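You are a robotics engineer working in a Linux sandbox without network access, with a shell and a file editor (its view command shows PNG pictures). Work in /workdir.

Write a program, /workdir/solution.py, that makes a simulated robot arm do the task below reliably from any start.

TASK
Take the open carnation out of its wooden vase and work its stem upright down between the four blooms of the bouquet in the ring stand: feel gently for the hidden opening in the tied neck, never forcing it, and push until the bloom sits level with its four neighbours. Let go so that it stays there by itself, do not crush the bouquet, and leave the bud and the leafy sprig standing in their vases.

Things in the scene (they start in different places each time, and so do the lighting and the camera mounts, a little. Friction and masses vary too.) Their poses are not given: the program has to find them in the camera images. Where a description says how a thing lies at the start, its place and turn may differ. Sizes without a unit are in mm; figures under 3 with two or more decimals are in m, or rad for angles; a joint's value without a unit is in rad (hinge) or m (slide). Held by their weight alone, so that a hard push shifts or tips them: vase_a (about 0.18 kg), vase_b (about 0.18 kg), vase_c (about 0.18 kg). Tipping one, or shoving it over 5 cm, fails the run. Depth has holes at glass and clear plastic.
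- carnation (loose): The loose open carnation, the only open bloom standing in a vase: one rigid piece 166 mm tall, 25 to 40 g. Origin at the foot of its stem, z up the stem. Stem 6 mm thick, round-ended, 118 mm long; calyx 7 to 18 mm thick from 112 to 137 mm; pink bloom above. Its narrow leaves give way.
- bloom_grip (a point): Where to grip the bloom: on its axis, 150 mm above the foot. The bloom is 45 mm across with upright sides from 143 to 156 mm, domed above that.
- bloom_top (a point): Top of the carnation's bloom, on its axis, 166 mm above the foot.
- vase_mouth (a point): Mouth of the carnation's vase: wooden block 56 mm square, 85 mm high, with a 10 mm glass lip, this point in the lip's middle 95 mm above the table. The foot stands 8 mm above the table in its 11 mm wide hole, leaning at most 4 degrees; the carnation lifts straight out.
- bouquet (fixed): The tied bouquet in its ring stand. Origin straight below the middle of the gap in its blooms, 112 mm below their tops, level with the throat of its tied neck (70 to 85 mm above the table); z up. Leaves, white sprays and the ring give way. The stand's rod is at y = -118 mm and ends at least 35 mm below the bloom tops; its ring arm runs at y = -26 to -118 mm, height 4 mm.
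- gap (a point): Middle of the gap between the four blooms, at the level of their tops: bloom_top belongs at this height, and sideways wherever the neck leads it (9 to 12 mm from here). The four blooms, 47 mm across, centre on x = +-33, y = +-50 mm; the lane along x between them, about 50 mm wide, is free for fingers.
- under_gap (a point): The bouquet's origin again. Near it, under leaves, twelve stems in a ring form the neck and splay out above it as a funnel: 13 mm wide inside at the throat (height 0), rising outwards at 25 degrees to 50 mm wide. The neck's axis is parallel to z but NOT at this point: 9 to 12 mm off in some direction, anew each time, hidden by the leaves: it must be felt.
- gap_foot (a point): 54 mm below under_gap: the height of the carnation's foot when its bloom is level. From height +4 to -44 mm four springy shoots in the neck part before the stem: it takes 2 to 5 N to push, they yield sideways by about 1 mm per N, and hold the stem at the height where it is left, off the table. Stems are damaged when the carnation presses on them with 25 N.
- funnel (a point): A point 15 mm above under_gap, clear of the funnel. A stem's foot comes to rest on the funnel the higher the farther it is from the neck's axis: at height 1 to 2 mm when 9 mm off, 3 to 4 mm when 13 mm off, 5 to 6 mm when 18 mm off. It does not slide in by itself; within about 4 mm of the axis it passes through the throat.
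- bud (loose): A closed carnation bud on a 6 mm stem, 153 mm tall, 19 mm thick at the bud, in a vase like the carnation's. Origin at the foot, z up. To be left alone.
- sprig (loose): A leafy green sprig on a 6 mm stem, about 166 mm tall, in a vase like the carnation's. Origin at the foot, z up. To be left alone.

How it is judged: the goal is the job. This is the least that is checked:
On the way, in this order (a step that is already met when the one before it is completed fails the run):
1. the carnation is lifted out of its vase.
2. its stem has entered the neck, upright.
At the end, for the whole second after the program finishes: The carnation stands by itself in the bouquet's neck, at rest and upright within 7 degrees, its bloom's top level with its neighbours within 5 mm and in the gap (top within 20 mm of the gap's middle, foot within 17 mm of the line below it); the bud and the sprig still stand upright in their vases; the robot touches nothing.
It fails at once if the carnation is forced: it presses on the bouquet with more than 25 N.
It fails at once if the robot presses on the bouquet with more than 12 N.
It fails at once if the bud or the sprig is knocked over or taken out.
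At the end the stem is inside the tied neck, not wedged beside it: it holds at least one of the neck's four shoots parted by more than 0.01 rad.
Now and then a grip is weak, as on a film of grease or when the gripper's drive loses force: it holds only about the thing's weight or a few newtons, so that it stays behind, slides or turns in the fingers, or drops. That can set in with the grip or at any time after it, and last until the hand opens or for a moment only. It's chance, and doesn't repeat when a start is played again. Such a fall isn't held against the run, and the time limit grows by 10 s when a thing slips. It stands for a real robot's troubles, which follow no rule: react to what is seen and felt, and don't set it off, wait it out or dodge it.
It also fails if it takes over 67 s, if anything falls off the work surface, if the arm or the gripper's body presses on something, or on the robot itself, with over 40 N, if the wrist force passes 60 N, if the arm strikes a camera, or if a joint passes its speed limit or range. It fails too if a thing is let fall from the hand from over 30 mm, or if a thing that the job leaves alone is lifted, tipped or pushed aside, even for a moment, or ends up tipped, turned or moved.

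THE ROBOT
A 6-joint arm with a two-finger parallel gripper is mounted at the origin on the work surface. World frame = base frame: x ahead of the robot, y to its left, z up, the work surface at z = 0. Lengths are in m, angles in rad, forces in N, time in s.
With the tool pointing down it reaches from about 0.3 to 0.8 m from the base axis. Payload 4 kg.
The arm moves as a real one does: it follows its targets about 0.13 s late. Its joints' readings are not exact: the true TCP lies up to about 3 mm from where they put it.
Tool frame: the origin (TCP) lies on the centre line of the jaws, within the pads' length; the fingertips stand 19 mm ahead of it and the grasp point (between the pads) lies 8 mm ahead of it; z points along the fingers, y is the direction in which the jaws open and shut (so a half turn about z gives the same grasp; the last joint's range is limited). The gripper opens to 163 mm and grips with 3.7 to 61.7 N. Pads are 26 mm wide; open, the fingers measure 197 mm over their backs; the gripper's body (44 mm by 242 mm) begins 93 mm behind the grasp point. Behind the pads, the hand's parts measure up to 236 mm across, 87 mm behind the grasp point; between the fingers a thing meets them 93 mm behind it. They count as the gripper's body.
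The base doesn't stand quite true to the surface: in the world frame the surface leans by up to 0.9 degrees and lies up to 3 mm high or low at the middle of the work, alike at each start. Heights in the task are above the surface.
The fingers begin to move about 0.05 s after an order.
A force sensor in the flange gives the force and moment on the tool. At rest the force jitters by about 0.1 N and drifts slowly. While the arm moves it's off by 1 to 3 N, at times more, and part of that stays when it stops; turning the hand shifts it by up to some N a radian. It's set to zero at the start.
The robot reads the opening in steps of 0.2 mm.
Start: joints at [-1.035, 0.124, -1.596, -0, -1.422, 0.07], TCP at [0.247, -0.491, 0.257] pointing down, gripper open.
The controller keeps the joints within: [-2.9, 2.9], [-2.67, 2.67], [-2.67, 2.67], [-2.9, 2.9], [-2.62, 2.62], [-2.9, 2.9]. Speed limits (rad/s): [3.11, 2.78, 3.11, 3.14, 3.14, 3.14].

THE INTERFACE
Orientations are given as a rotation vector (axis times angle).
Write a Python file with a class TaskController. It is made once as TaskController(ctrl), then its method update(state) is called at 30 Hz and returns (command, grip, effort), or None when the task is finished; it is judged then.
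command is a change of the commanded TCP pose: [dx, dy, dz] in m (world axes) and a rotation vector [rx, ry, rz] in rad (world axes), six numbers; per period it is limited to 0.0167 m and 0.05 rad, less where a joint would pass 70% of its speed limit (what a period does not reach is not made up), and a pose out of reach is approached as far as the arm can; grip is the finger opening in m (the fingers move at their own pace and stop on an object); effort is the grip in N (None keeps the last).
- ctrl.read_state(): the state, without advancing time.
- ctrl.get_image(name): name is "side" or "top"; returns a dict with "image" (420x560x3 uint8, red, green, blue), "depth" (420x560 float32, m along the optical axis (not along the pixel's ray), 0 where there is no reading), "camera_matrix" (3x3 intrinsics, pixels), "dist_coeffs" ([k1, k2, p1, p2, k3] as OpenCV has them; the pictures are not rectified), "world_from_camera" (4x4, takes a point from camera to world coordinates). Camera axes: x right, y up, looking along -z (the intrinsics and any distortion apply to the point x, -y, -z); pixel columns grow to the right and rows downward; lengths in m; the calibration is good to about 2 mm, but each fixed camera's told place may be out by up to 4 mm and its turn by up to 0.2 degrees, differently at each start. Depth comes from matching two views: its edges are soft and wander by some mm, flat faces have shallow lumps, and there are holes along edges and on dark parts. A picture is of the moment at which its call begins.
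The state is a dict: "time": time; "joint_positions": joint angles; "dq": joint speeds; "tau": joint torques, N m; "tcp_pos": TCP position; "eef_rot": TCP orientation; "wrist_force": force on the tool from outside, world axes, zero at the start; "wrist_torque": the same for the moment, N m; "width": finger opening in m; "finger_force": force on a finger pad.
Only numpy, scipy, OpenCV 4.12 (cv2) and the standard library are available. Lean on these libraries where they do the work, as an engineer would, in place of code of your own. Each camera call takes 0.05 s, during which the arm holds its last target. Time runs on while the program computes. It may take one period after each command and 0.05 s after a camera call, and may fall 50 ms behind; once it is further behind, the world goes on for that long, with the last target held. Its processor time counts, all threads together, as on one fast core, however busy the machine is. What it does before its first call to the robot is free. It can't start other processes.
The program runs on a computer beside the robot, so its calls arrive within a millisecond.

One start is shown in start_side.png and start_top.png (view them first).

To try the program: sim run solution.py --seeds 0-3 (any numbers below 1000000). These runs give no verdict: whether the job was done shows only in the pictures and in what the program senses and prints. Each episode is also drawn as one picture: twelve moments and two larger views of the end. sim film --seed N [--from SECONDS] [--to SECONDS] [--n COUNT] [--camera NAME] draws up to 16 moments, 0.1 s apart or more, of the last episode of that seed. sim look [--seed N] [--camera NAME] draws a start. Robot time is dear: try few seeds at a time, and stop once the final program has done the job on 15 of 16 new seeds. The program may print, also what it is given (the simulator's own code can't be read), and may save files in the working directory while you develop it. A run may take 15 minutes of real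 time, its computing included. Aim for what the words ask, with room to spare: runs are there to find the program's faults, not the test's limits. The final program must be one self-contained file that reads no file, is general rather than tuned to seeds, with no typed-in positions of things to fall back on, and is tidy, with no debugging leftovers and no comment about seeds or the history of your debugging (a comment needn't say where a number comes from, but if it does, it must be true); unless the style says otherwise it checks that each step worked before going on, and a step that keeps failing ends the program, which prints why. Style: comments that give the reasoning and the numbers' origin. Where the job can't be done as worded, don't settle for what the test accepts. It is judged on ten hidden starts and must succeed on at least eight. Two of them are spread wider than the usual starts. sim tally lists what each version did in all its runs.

View /workdir/start_side.png

View /workdir/start_top.png

```bash
cd /workdir; ls -la; sim --help; sim run --help; sim look --help; sim film --help; python3 -c "import numpy, scipy, cv2; print(numpy.__version__, scipy.__version__, cv2.__version__)"; nproc; pip list 2>/dev/null
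```

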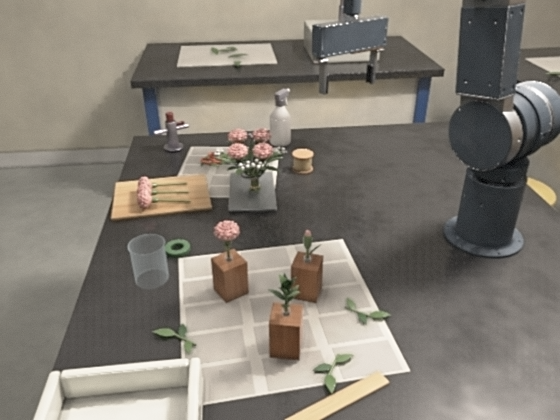

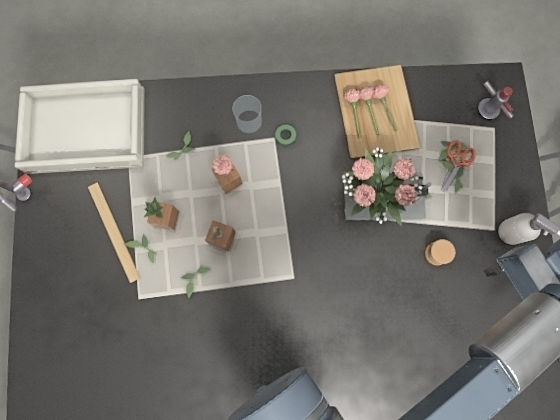

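```text
total 612
drwxr-xr-x  3 agent agent   4096 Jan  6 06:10 .
drwxr-xr-x 23 root  root    4096 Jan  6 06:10 ..
drwxr-xr-x  2 agent agent   4096 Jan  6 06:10 pics
-rw-r--r--  1 agent agent 315391 Jan  1  1970 start_side.png
-rw-r--r--  1 agent agent 297864 Jan  1  1970 start_top.png
usage: sim [-h] {run,look,film,tally} ...

positional arguments:
  {run,look,film,tally}

options:
  -h, --help            show this help message and exit
usage: sim run [-h] [--seeds SEEDS] [--film] program

positional arguments:
  program

options:
  -h, --help     show this help message and exit
  --seeds SEEDS
  --film
usage: sim look [-h] [--seed SEED] [--camera CAMERA]

options:
  -h, --help       show this help message and exit
  --seed SEED
  --camera CAMERA
usage: sim film [-h] [--seed SEED] [--from START] [--to STOP] [--n N]
                [--camera CAMERA]

options:
  -h, --help       show this help message and exit
  --seed SEED
  --from START
  --to STOP
  --n N
  --camera CAMERA
2.3.5 1.16.1 4.12.0
4
```

```bash
cd /workdir; mkdir -p dev data; cat > dev/cap.py <<'E'
import numpy as np, pickle, time, os
class TaskController:
    def __init__(s, ctrl):
        s.c=ctrl
    def update(s, st):
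        d={'st':st}
        for n in ('top','side'):
            d[n]=[s.c.get_image(n) for _ in range(3)]
        k=len(os.listdir('/workdir/data'))
        fn='/workdir/data/cap_%d.pkl'%int(time.time()*1000)
        pickle.dump(d,open(fn,'wb'))
        print(fn, st)
        for n in ('top','side'):
            print({k:v for k,v in d[n][0].items() if k not in('image','depth')})
        return None
E
sim run dev/cap.py --seeds 0-5; ls data pics
```

```text
seed 0: ran (1.6 s)
  peaks (forces smoothed over 0.04 s; joint_speed as a share of its limit): {'wrist_N': 0.03, 'joint_speed': 0.0}
  printed:
    /workdir/data/cap_1799215910296.pkl {'time': 0.0, 'joint_positions': array([-1.03469851e+00,  1.24340249e-01, -1.59601126e+00,  4.92901869e-05,
           -1.42180027e+00,  7.02939981e-02]), 'dq': array([ 1.18032968e-03, -4.60602929e-04, -2.25223649e-03, -9.88111896e-04,
           -7.35460744e-04, -3.30795588e-05]), 'tau': array([-2.09182356e-01, -3.72161712e+01,  3.02630082e+01, -8.67591668e-01,
            4.42345094e-05,  7.73455350e-03]), 'tcp_pos': array([ 0.24701048, -0.4913244 ,  0.25719216]), 'eef_rot': array([-2.67391383e+00,  1.64860192e+00,  7.42547533e-04]), 'wrist_force': array([0., 0., 0.]), 'wrist_torque': array([-5.51305196e-05, -7.75704024e-04,  4.69231431e-04]), 'finger_force': 0.0, 'width': 0.16331199999999998}
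    {'camera_matrix': array([[475.66597564,   0.        , 277.81693413],
           [  0.        , 475.66597564, 206.07779411],
           [  0.        ,   0.        ,   1.        ]]), 'dist_coeffs': array([-0.06151104,  0.        ,  0.        ,  0.        ,  0.        ]), 'world_from_camera': array([[-0.02454249,  0.97819217, -0.20624681,  0.27911617],
           [-0.99964758, -0.0261014 , -0.00484054, -0.00347337],
           [-0.01011831,  0.20605533,  0.97848803,  1.25644931],
           [ 0.        ,  0.        ,  0.        ,  1.        ]])}
    {'camera_matrix': array([[516.23489139,   0.        , 284.27247432],
           [  0.        , 516.23489139, 206.63924092],
           [  0.        ,   0.        ,   1.        ]]), 'dist_coeffs': array([0.05325283, 0.        , 0.        , 0.        , 0.        ]), 'world_from_camera': array([[-0.99662057, -0.02709056,  0.07754698,  0.60662576],
           [ 0.08080288, -0.49313915,  0.86618974,  0.99539526],
           [ 0.01477589,  0.86952854,  0.49366162,  0.70409907],
           [ 0.        ,  0.        ,  0.        ,  1.        ]])}
seed 1: ran (1.6 s)
  peaks (forces smoothed over 0.04 s; joint_speed as a share of its limit): {'wrist_N': 0.03, 'joint_speed': 0.0}
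  printed:
    /workdir/data/cap_1799215910246.pkl {'time': 0.0, 'joint_positions': array([-1.03469580e+00,  1.24342728e-01, -1.59601503e+00,  4.65976700e-05,
           -1.42179950e+00,  7.03011529e-02]), 'dq': array([-0.00034607,  0.0006154 , -0.00192668, -0.00016132,  0.00351204,
            0.00189289]), 'tau': array([-2.05002840e-01, -3.72414447e+01,  3.02725473e+01, -8.64729414e-01,
            2.13421157e-02,  1.79732236e-02]), 'tcp_pos': array([ 0.24701038, -0.49132303,  0.25718904]), 'eef_rot': array([-2.67391034e+00,  1.64860724e+00,  7.52124892e-04]), 'wrist_force': array([0., 0., 0.]), 'wrist_torque': array([0.00899085, 0.00599355, 0.00338785]), 'finger_force': 0.0, 'width': 0.16331199999999998}
    {'camera_matrix': array([[475.66597564,   0.        , 277.81693413],
           [  0.        , 475.66597564, 206.07779411],
           [  0.        ,   0.        ,   1.        ]]), 'dist_coeffs': array([-0.06151104,  0.        ,  0.        ,  0.        ,  0.        ]), 'world_from_camera': array([[-0.04094101,  0.9762024 , -0.21296174,  0.26313734],
           [-0.99904741, -0.0432175 , -0.00604345,  0.00583947],
           [-0.01510331,  0.21251145,  0.97704185,  1.27978477],
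           [ 0.        ,  0.        ,  0.        ,  1.        ]])}
    {'camera_matrix': array([[516.23489139,   0.        , 284.27247432],
           [  0.        , 516.23489139, 206.63924092],
           [  0.        ,   0.        ,   1.        ]]), 'dist_coeffs': array([0.05325283, 0.        , 0.        , 0.        , 0.        ]), 'world_from_camera': array([[-0.99421549, -0.07173399,  0.0799362 ,  0.60574055],
           [ 0.10510811, -0.49678041,  0.86148796,  1.01014878],
           [-0.02208723,  0.86490662,  0.50144661,  0.71946864],
           [ 0.        ,  0.        ,  0.        ,  1.        ]])}
seed 2: ran (1.6 s)
  peaks (forces smoothed over 0.04 s; joint_speed as a share of its limit): {'wrist_N': 0.03, 'joint_speed': 0.0}
  printed:
    /workdir/data/cap_1799215911033.pkl {'time': 0.0, 'joint_positions': array([-1.03469216e+00,  1.24342821e-01, -1.59601329e+00,  4.90379397e-05,
           -1.42180244e+00,  7.03033230e-02]), 'dq': array([-0.00062133, -0.00076272,  0.00136187,  0.00072695,  0.0024425 ,
           -0.00165612]), 'tau': array([-2.09113117e-01, -3.72584339e+01,  3.02622550e+01, -8.67975890e-01,
            1.79307627e-03, -1.38581506e-02]), 'tcp_pos': array([ 0.2470127 , -0.49132149,  0.25718974]), 'eef_rot': array([-2.67390892e+00,  1.64860432e+00,  7.52171204e-04]), 'wrist_force': array([0., 0., 0.]), 'wrist_torque': array([-0.00013802,  0.00130617,  0.00098498]), 'finger_force': 0.0, 'width': 0.16331199999999998}
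    {'camera_matrix': array([[475.66597564,   0.        , 277.81693413],
           [  0.        , 475.66597564, 206.07779411],
           [  0.        ,   0.        ,   1.        ]]), 'dist_coeffs': array([-0.06151104,  0.        ,  0.        ,  0.        ,  0.        ]), 'world_from_camera': array([[-0.10965403,  0.97199749, -0.20783856,  0.27263918],
           [-0.99395619, -0.10832352,  0.01780762,  0.02323273],
           [-0.00520485,  0.2085351 ,  0.97800103,  1.28459173],
           [ 0.        ,  0.        ,  0.        ,  1.        ]])}
    {'camera_matrix': array([[516.23489139,   0.        , 284.27247432],
           [  0.        , 516.23489139, 206.63924092],
           [  0.        ,   0.        ,   1.        ]]), 'dist_coeffs': array([0.05325283, 0.        , 0.        , 0.        , 0.        ]), 'world_from_camera': array([[-0.9973693 , -0.03373961,  0.06415704,  0.60218737],
           [ 0.07239327, -0.50881704,  0.85782541,  1.01181705],
           [ 0.0037015 ,  0.86021326,  0.50992101,  0.74132111],
           [ 0.        ,  0.        ,  0.        ,  1.        ]])}
seed 3: ran (1.6 s)
  peaks (forces smoothed over 0.04 s; joint_speed as a share of its limit): {'wrist_N': 0.03, 'joint_speed': 0.0}
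  printed:
    /workdir/data/cap_1799215910212.pkl {'time': 0.0, 'joint_positions': array([-1.03469478e+00,  1.24342334e-01, -1.59601600e+00,  4.87305372e-05,
           -1.42179586e+00,  7.02997276e-02]), 'dq': array([-0.00098484,  0.00132916,  0.00019977,  0.00116633,  0.00066897,
           -0.00113777]), 'tau': array([-2.25244347e-01, -3.72869773e+01,  3.02579129e+01, -8.46352985e-01,
            1.08880069e-02, -2.73875915e-03]), 'tcp_pos': array([ 0.24701187, -0.49132311,  0.25718866]), 'eef_rot': array([-2.67391171e+00,  1.64860417e+00,  7.46312581e-04]), 'wrist_force': array([0., 0., 0.]), 'wrist_torque': array([-0.007078  ,  0.00110861,  0.00539574]), 'finger_force': 0.0, 'width': 0.16331199999999998}
    {'camera_matrix': array([[475.66597564,   0.        , 277.81693413],
           [  0.        , 475.66597564, 206.07779411],
           [  0.        ,   0.        ,   1.        ]]), 'dist_coeffs': array([-0.06151104,  0.        ,  0.        ,  0.        ,  0.        ]), 'world_from_camera': array([[ 0.02302043,  0.98345363, -0.17969147,  0.28695542],
           [-0.99961925,  0.01990794, -0.01910569,  0.00711691],
           [-0.01521228,  0.18006287,  0.98353747,  1.28360863],
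           [ 0.        ,  0.        ,  0.        ,  1.        ]])}
    {'camera_matrix': array([[516.23489139,   0.        , 284.27247432],
           [  0.        , 516.23489139, 206.63924092],
           [  0.        ,   0.        ,   1.        ]]), 'dist_coeffs': array([0.05325283, 0.        , 0.        , 0.        , 0.        ]), 'world_from_camera': array([[-0.99676779, -0.03253143,  0.07345525,  0.58621731],
           [ 0.08010783, -0.47143372,  0.87825565,  1.01733385],
           [ 0.00605837,  0.88130128,  0.47251598,  0.70397599],
           [ 0.        ,  0.        ,  0.        ,  1.        ]])}
seed 4: ran (1.6 s)
  peaks (forces smoothed over 0.04 s; joint_speed as a share of its limit): {'wrist_N': 0.03, 'joint_speed': 0.0}
  printed:
    /workdir/data/cap_1799215930353.pkl {'time': 0.0, 'joint_positions': array([-1.03469516e+00,  1.24342842e-01, -1.59601406e+00,  5.08994942e-05,
           -1.42179894e+00,  7.02995432e-02]), 'dq': array([-1.64692713e-04,  7.48988164e-04, -6.69623767e-04, -1.05472213e-03,
            8.62482038e-05,  4.91977053e-04]), 'tau': array([-2.12474336e-01, -3.72733880e+01,  3.02578266e+01, -8.60332774e-01,
           -1.54434047e-02, -1.05216977e-02]), 'tcp_pos': array([ 0.24701215, -0.49132262,  0.25718924]), 'eef_rot': array([-2.67390902e+00,  1.64860346e+00,  7.47040791e-04]), 'wrist_force': array([0., 0., 0.]), 'wrist_torque': array([ 0.00125558, -0.00234835,  0.01098915]), 'finger_force': 0.0, 'width': 0.16331199999999998}
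    {'camera_matrix': array([[475.66597564,   0.        , 277.81693413],
           [  0.        , 475.66597564, 206.07779411],
           [  0.        ,   0.        ,   1.        ]]), 'dist_coeffs': array([-0.06151104,  0.        ,  0.        ,  0.        ,  0.        ]), 'world_from_camera': array([[ 0.09156668,  0.97207852, -0.21605299,  0.26527065],
           [-0.99578243,  0.08813456, -0.0254881 , -0.00621264],
           [-0.0057347 ,  0.21747564,  0.9760489 ,  1.28163817],
           [ 0.        ,  0.        ,  0.        ,  1.        ]])}
    {'camera_matrix': array([[516.23489139,   0.        , 284.27247432],
           [  0.        , 516.23489139, 206.63924092],
           [  0.        ,   0.        ,   1.        ]]), 'dist_coeffs': array([0.05325283, 0.        , 0.        , 0.        , 0.        ]), 'world_from_camera': array([[-0.99181302, -0.0605469 ,  0.11243224,  0.62109308],
           [ 0.12761082, -0.50257525,  0.8550635 ,  0.98245525],
           [ 0.00473422,  0.86241068,  0.50618712,  0.73355627],
           [ 0.        ,  0.        ,  0.        ,  1.        ]])}
seed 5: ran (1.6 s)
  peaks (forces smoothed over 0.04 s; joint_speed as a share of its limit): {'wrist_N': 0.03, 'joint_speed': 0.0}
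  printed:
    /workdir/data/cap_1799215929699.pkl {'time': 0.0, 'joint_positions': array([-1.03469458e+00,  1.24339974e-01, -1.59601476e+00,  4.46054829e-05,
           -1.42179842e+00,  7.02961444e-02]), 'dq': array([ 6.76338608e-04,  2.55583755e-03, -1.11790625e-03, -2.03954594e-03,
            1.78531880e-03, -6.77848922e-05]), 'tau': array([-2.10567914e-01, -3.73087122e+01,  3.02385220e+01, -8.51449479e-01,
           -2.06162977e-02,  8.99815184e-03]), 'tcp_pos': array([ 0.24701073, -0.49132355,  0.2571908 ]), 'eef_rot': array([-2.67391882e+00,  1.64860043e+00,  7.47847423e-04]), 'wrist_force': array([0., 0., 0.]), 'wrist_torque': array([-0.01057586, -0.00371965, -0.00090227]), 'finger_force': 0.0, 'width': 0.16331199999999998}
    {'camera_matrix': array([[475.66597564,   0.        , 277.81693413],
           [  0.        , 475.66597564, 206.07779411],
           [  0.        ,   0.        ,   1.        ]]), 'dist_coeffs': array([-0.06151104,  0.        ,  0.        ,  0.        ,  0.        ]), 'world_from_camera': array([[-0.1083918 ,  0.97354626, -0.20114395,  0.27389288],
           [-0.99404481, -0.10842897,  0.01086631,  0.01781562],
           [-0.01123098,  0.20112392,  0.97950142,  1.26994996],
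           [ 0.        ,  0.        ,  0.        ,  1.        ]])}
    {'camera_matrix': array([[516.23489139,   0.        , 284.27247432],
           [  0.        , 516.23489139, 206.63924092],
           [  0.        ,   0.        ,   1.        ]]), 'dist_coeffs': array([0.05325283, 0.        , 0.        , 0.        , 0.        ]), 'world_from_camera': array([[-0.99510105, -0.06850704,  0.07127894,  0.58916099],
           [ 0.09563576, -0.48433112,  0.86964198,  1.00776922],
           [-0.02505399,  0.87219846,  0.48851013,  0.7222845 ],
           [ 0.        ,  0.        ,  0.        ,  1.        ]])}
6 run
data:
cap_1799215910212.pkl
cap_1799215910246.pkl
cap_1799215910296.pkl
cap_1799215911033.pkl
cap_1799215929699.pkl
cap_1799215930353.pkl

pics:
```

```bash
cd /workdir/data; mv cap_1799215910296.pkl s0.pkl; mv cap_1799215910246.pkl s1.pkl; mv cap_1799215911033.pkl s2.pkl; mv cap_1799215910212.pkl s3.pkl; mv cap_1799215930353.pkl s4.pkl; mv cap_1799215929699.pkl s5.pkl; cd ..; python3 - <<'E'
import pickle,cv2,numpy as np
for n in('top','side'):
    ims=[pickle.load(open(f'data/s{i}.pkl','rb'))[n][0]['image'][...,::-1] for i in range(6)]
    cv2.imwrite(f'pics/all_{n}.png',np.vstack([np.hstack(ims[:3]),np.hstack(ims[3:])]))
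E
```

View /workdir/pics/all_top.png

View /workdir/pics/all_side.png

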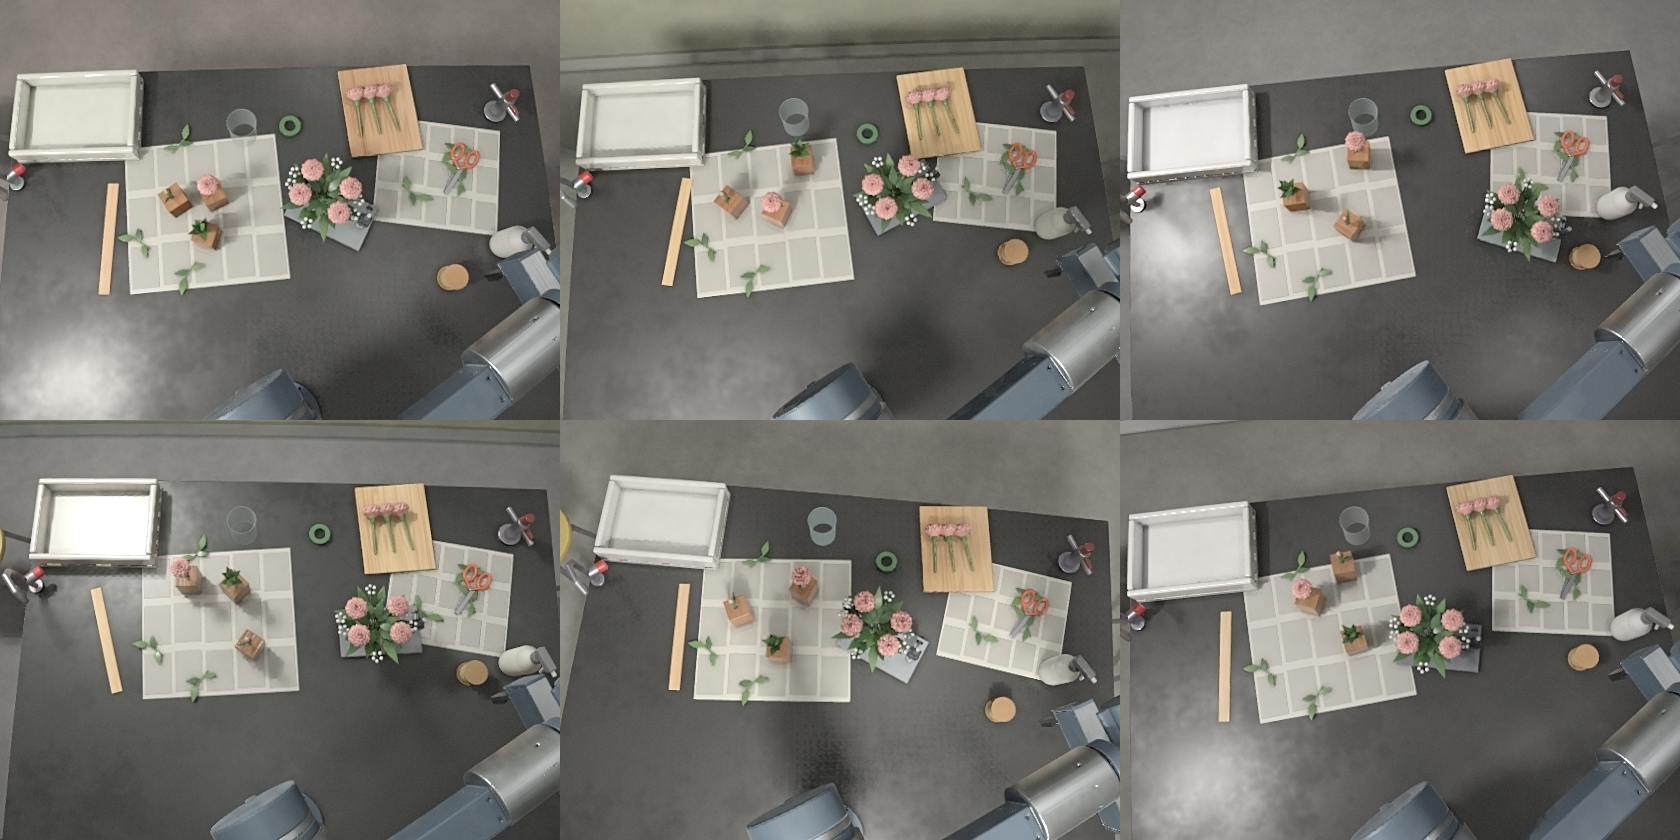

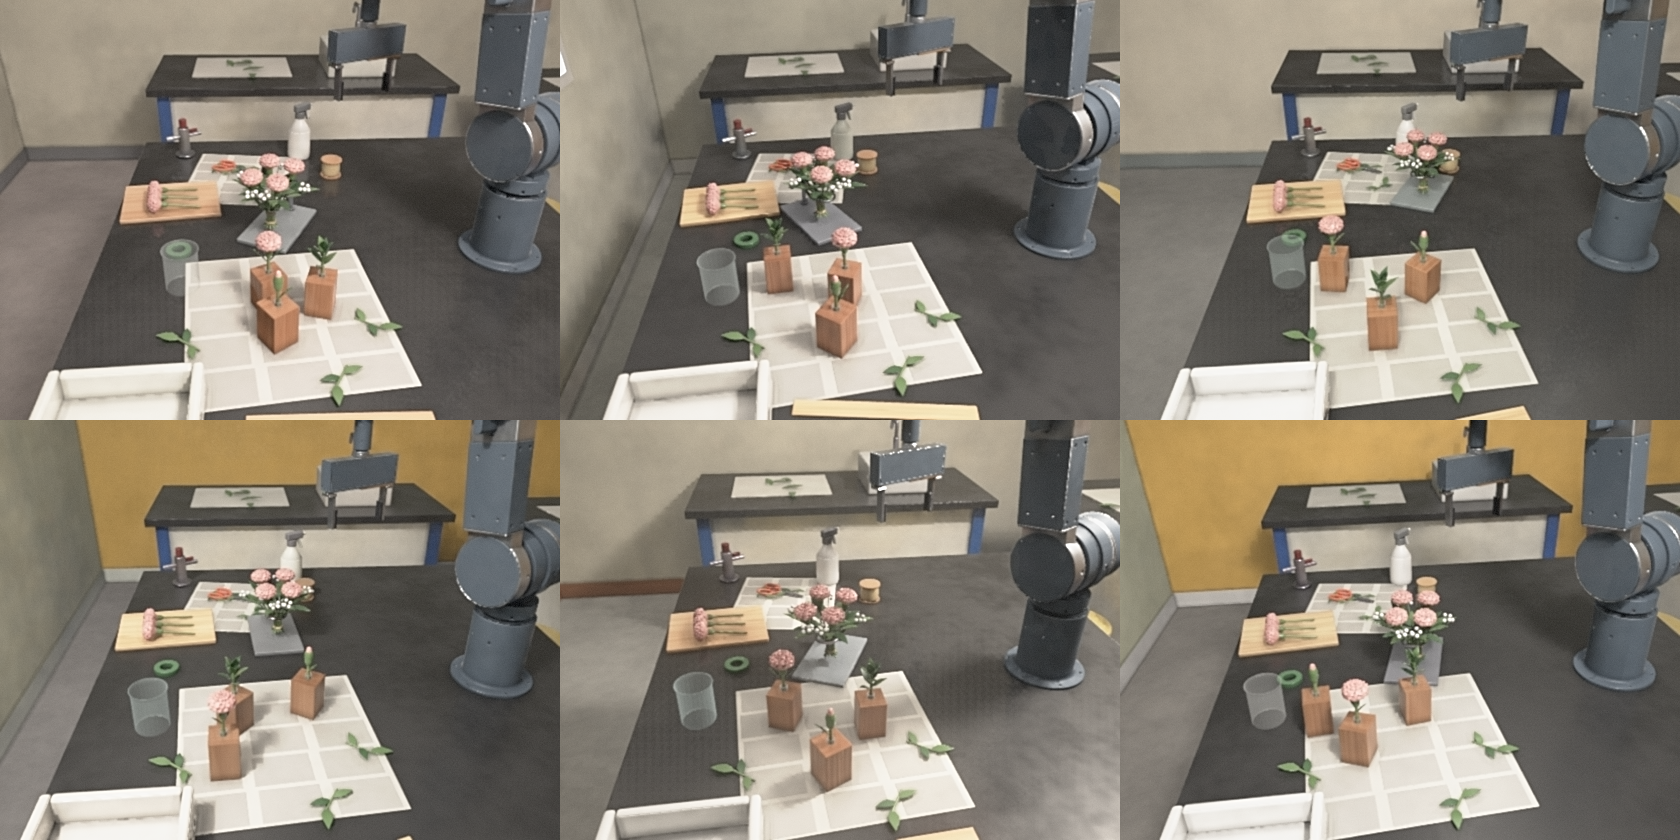

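```bash
cd /workdir; cat > dev/common.py <<'E'
import pickle,cv2,numpy as np
def load(i): return pickle.load(open(f'/workdir/data/s{i}.pkl','rb'))
def cloud(f):
    h,w=f['depth'].shape
    uv=np.stack(np.meshgrid(np.arange(w),np.arange(h)),-1).reshape(-1,1,2).astype(np.float64)
    n=cv2.undistortPoints(uv,f['camera_matrix'],f['dist_coeffs']).reshape(h,w,2)
    d=f['depth']
    p=np.stack([n[...,0]*d,-n[...,1]*d,-d],-1)
    T=f['world_from_camera']
    return p@T[:3,:3].T+T[:3,3]
def proj(f,P):
    T=f['world_from_camera']; p=(np.atleast_2d(P)-T[:3,3])@T[:3,:3]*[1,-1,-1]
    return cv2.projectPoints(p,np.zeros(3),np.zeros(3),f['camera_matrix'],f['dist_coeffs'])[0].reshape(-1,2)
E
python3 - <<'E'
import sys; sys.path.insert(0,'dev')
from common import *
d=load(0)
rows=[]
for n,(x0,y0,x1,y1) in (('top',(150,140,390,260)),('side',(170,140,410,360))):
    f=d[n][0]; P=cloud(f)
    im=f['image'][y0:y1,x0:x1,::-1]
    z=cv2.applyColorMap(np.clip((P[y0:y1,x0:x1,2]+.01)/.22*255,0,255).astype(np.uint8),cv2.COLORMAP_TURBO); z[f['depth'][y0:y1,x0:x1]==0]=0
    rows.append(cv2.resize(np.hstack([im,z]),None,fx=4,fy=4,interpolation=cv2.INTER_NEAREST))
    a,b=d[n][0]['depth'],d[n][1]['depth']; m=(a>0)&(b>0); print(n,np.std((a-b)[m]),np.median(abs(a-b)[m]),np.std(d[n][0]['image'].astype(float)-d[n][1]['image']))
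cv2.imwrite('pics/z.png',np.vstack(rows))
E
```

View /workdir/pics/z.png

```text
top 0.006397299 0.002836287 2.104795067575095
side 0.012522087 0.0037534237 2.6176611623035555
```

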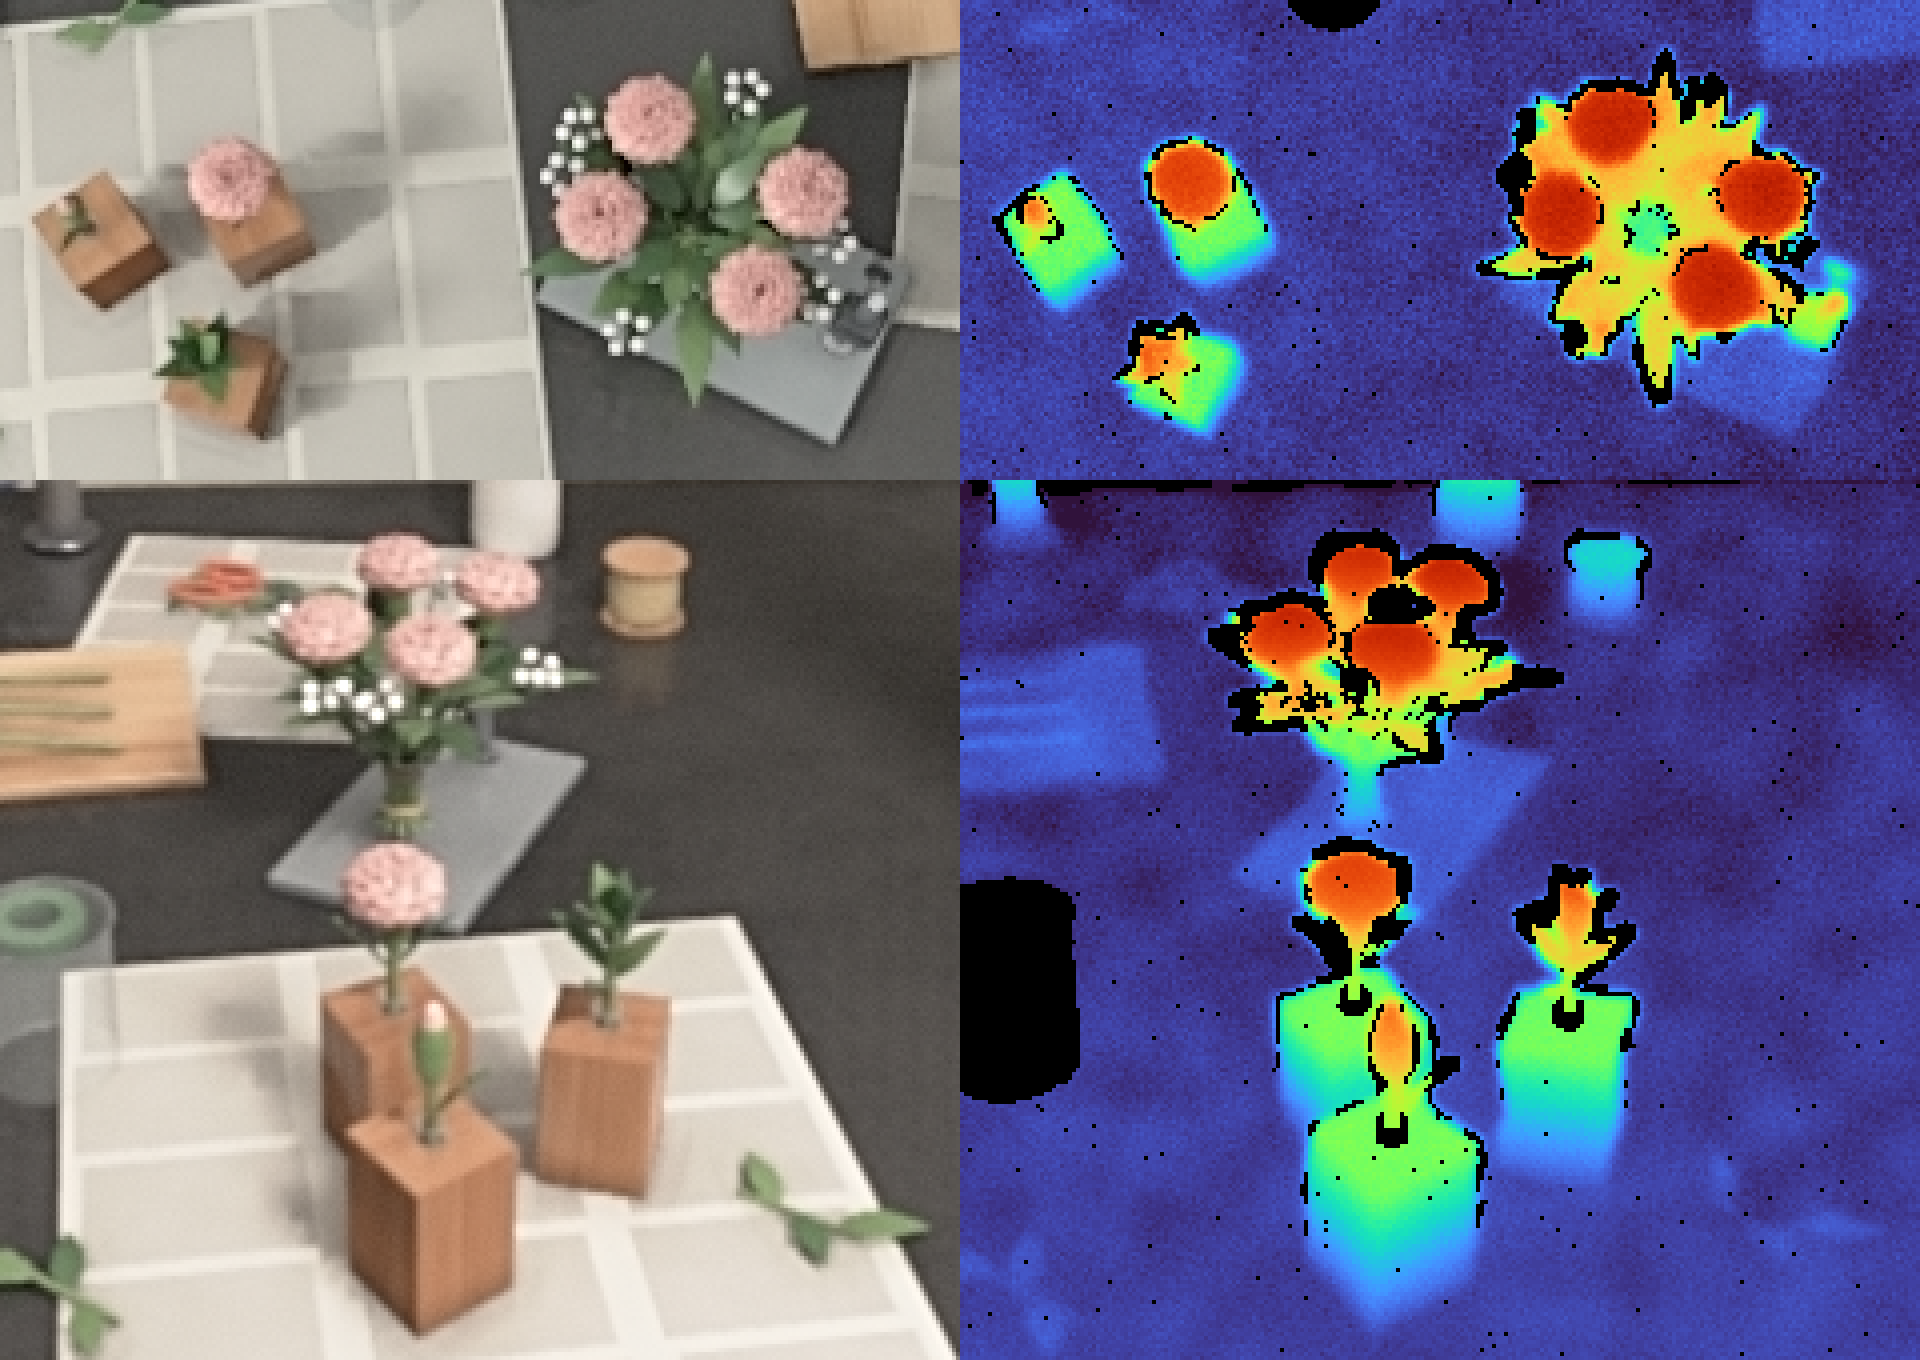

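```bash
cd /workdir; cat > dev/p1.py <<'E'
import sys; sys.path.insert(0,'dev')
from common import *
from scipy import ndimage as ni
np.set_printoptions(precision=1,suppress=True,linewidth=160)
import warnings; warnings.simplefilter('ignore')
for i in range(6):
    d=load(i); print('seed',i)
    for n in('top','side'):
        f=dict(d[n][0]); D=np.array([g['depth'] for g in d[n]]); D[D==0]=np.nan
        f['depth']=np.nanmedian(D,0); im=np.mean([g['image'] for g in d[n]],0)
        P=cloud(f)
        m=(abs(P[...,2])<.02)&(P[...,0]>.25)&(P[...,0]<.75)&(abs(P[...,1])<.45)
        Q=P[m]; A=np.c_[Q[:,0]-.5,Q[:,1],np.ones(len(Q))]; k=np.ones(len(Q),bool)
        for t in(.01,.006,.004,.004):
            c=np.linalg.lstsq(A[k],Q[k,2],rcond=None)[0]; k=abs(A@c-Q[:,2])<t
        print(' ',n,'plane',np.degrees(c[:2]).round(2).tolist(),round(c[2]*1e3,1))
        H=P[...,2]-((P[...,0]-.5)*c[0]+P[...,1]*c[1]+c[2])
        r,g,b=im.transpose(2,0,1)
        pink=((r-g)/(r+g+b+1)>.03)&(H>.135)&(H<.23)&(P[...,0]>.2)&(abs(P[...,1])<.5)
        L,N=ni.label(ni.binary_opening(pink,iterations=1))
        for j in range(1,N+1):
            k=L==j
            if k.sum()<30: continue
            print('    ',k.sum(),P[k].mean(0)*1e3,np.percentile(H[k],[50,90])*1e3,im[k].mean(0))
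E
python3 dev/p1.py
```

```text
seed 0
  top plane [0.21, 0.55] 1.1
     394 [589.6 -80.2 175.7] [182.  188.4] [195.2 153.7 143.8]
     300 [565.2 167.9 166.1] [167.2 172.4] [209.5 162.  152.6]
     386 [ 544.2 -167.5  176.7] [183.1 189.5] [198.1 156.9 147.5]
     397 [536.1 -50.9 175.2] [181.1 188. ] [200.3 158.2 149.1]
     406 [ 488.4 -138.7  177. ] [182.7 189.5] [198.6 157.1 147.2]
  side plane [0.0, 0.56] 1.7
     201 [ 541.1 -159.1  172.1] [174.9 183. ] [204.5 166.2 154.2]
     226 [ 487.2 -136.3  172.6] [176.2 186.2] [219.4 180.3 168.6]
     291 [588.8 -75.5 172.2] [174.2 184.4] [214.1 175.2 162.5]
     333 [529.  -48.5 172.4] [174.6 183.3] [215.9 178.8 165.8]
     339 [563.4 177.4 164. ] [162.5 169.8] [232.1 191.  180.4]
seed 1
  top plane [0.17, 0.63] 0.5
     304 [ 594.9 -162.8  177.5] [185.1 191. ] [199.9 155.5 146.1]
     400 [553.1 -73.5 177.5] [184.8 192.2] [195.8 155.6 144.5]
     382 [ 537.8 -189.4  178.7] [185.9 190.9] [186.1 146.7 137.1]
     283 [523.7 173.6 164.6] [165.6 170.7] [213.4 164.5 154.4]
     434 [ 495.4 -100.7  177.2] [183.9 190.1] [195.2 155.  144.1]
  side plane [0.28, 0.39] 1.4
     817 [ 535.2 -119.8  174.9] [178.8 189.8] [198.8 161.9 149.9]
     189 [ 602.9 -162.9  177.9] [180.3 189. ] [207.3 165.  154.1]
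     336 [532.2 175.7 163.7] [163.  169.7] [211.5 169.3 159.5]
seed 2
  top plane [0.27, 0.5] 2.4
     261 [685.1  90.9 168.2] [167.7 172.5] [198.1 152.1 144.6]
     365 [ 507.7 -265.8  170.6] [176.4 182.2] [178.2 139.1 130.3]
     306 [ 465.8 -353.5  172.2] [178.3 184. ] [177.2 137.  129.3]
     418 [ 449.9 -239.6  171.5] [176.7 182.5] [178.2 140.  131.8]
     357 [ 412.  -329.9  170.2] [177.3 184.2] [180.7 141.4 133.5]
  side plane [0.34, 0.43] 0.6
     393 [ 491.7 -303.6  164.5] [169.5 179.4] [202.2 164.3 151.3]
     385 [ 434.2 -270.9  162.8] [167.5 176.9] [203.8 164.4 151.3]
     296 [686.9  99.2 162.1] [162.2 169. ] [230.6 189.3 176.6]
seed 3
  top plane [0.19, 0.37] 4.9
     282 [630.3 272.2 169. ] [164.8 171.2] [190.  148.5 139.3]
     357 [ 542.3 -255.8  180.8] [182.2 186.9] [182.4 143.8 135.2]
     374 [ 534.8 -158.5  178.2] [180.2 186.6] [184.2 144.9 134.6]
     396 [ 480.6 -261.6  178.2] [181.  186.5] [180.2 142.7 133.7]
     407 [ 472.1 -161.1  179.6] [180.9 185.9] [183.2 146.4 137.1]
  side plane [0.25, 0.2] 3.8
     449 [ 472.1 -197.8  173.9] [174. 183.] [206.3 169.1 156.6]
     427 [ 538.2 -189.8  174.7] [174.3 182.2] [213.7 176.  164.1]
     488 [632.1 284.1 167.4] [164.2 171.8] [228.  189.5 177.8]
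seed 4
  top plane [0.16, 0.57] -8.0
     248 [630.3 127.9 156.6] [166.5 171.5] [164.4 123.9 115.1]
     792 [545.5 -21.1 170.1] [185.  192.5] [165.6 129.2 119.7]
     361 [ 533.3 -123.5  169.9] [184.6 190.2] [175.5 136.9 127.4]
     409 [476.5 -99.3 172. ] [186.9 192.7] [197.4 156.8 146.3]
  side plane [0.08, 0.49] 1.2
     239 [ 536.3 -121.5  177.3] [179.8 187.3] [175.1 139.2 127.1]
     221 [476.3 -98.9 179.1] [182.  190.2] [197.3 157.6 145.7]
     705 [544.2 -27.8 175.2] [178.1 187.3] [171.1 136.  123.9]
     290 [633.  129.2 163. ] [163.  169.3] [175.2 134.2 124.3]
seed 5
  top plane [0.14, 0.53] -2.1
     283 [616.8 225.4 163. ] [166.  171.3] [192.3 147.2 139.7]
     391 [520.  -26.7 170.7] [179.3 185.7] [185.4 146.1 137.8]
     349 [ 499.4 -122.5  172.8] [181.3 187. ] [190.1 149.  142. ]
     416 [458.9 -11.4 171.5] [179.1 184.3] [190.1 150.5 143. ]
     395 [ 438.2 -109.2  171.4] [180.3 187.2] [187.7 147.4 139.5]
  side plane [0.21, 0.5] -0.1
     565 [515.1 -64.3 169.3] [173.2 182.9] [212.6 176.9 165. ]
     584 [451.6 -52.8 169.9] [174.3 183.6] [214.8 180.6 168.8]
     400 [618.9 233.3 164. ] [164.4 171.6] [237.1 201.2 191. ]
```

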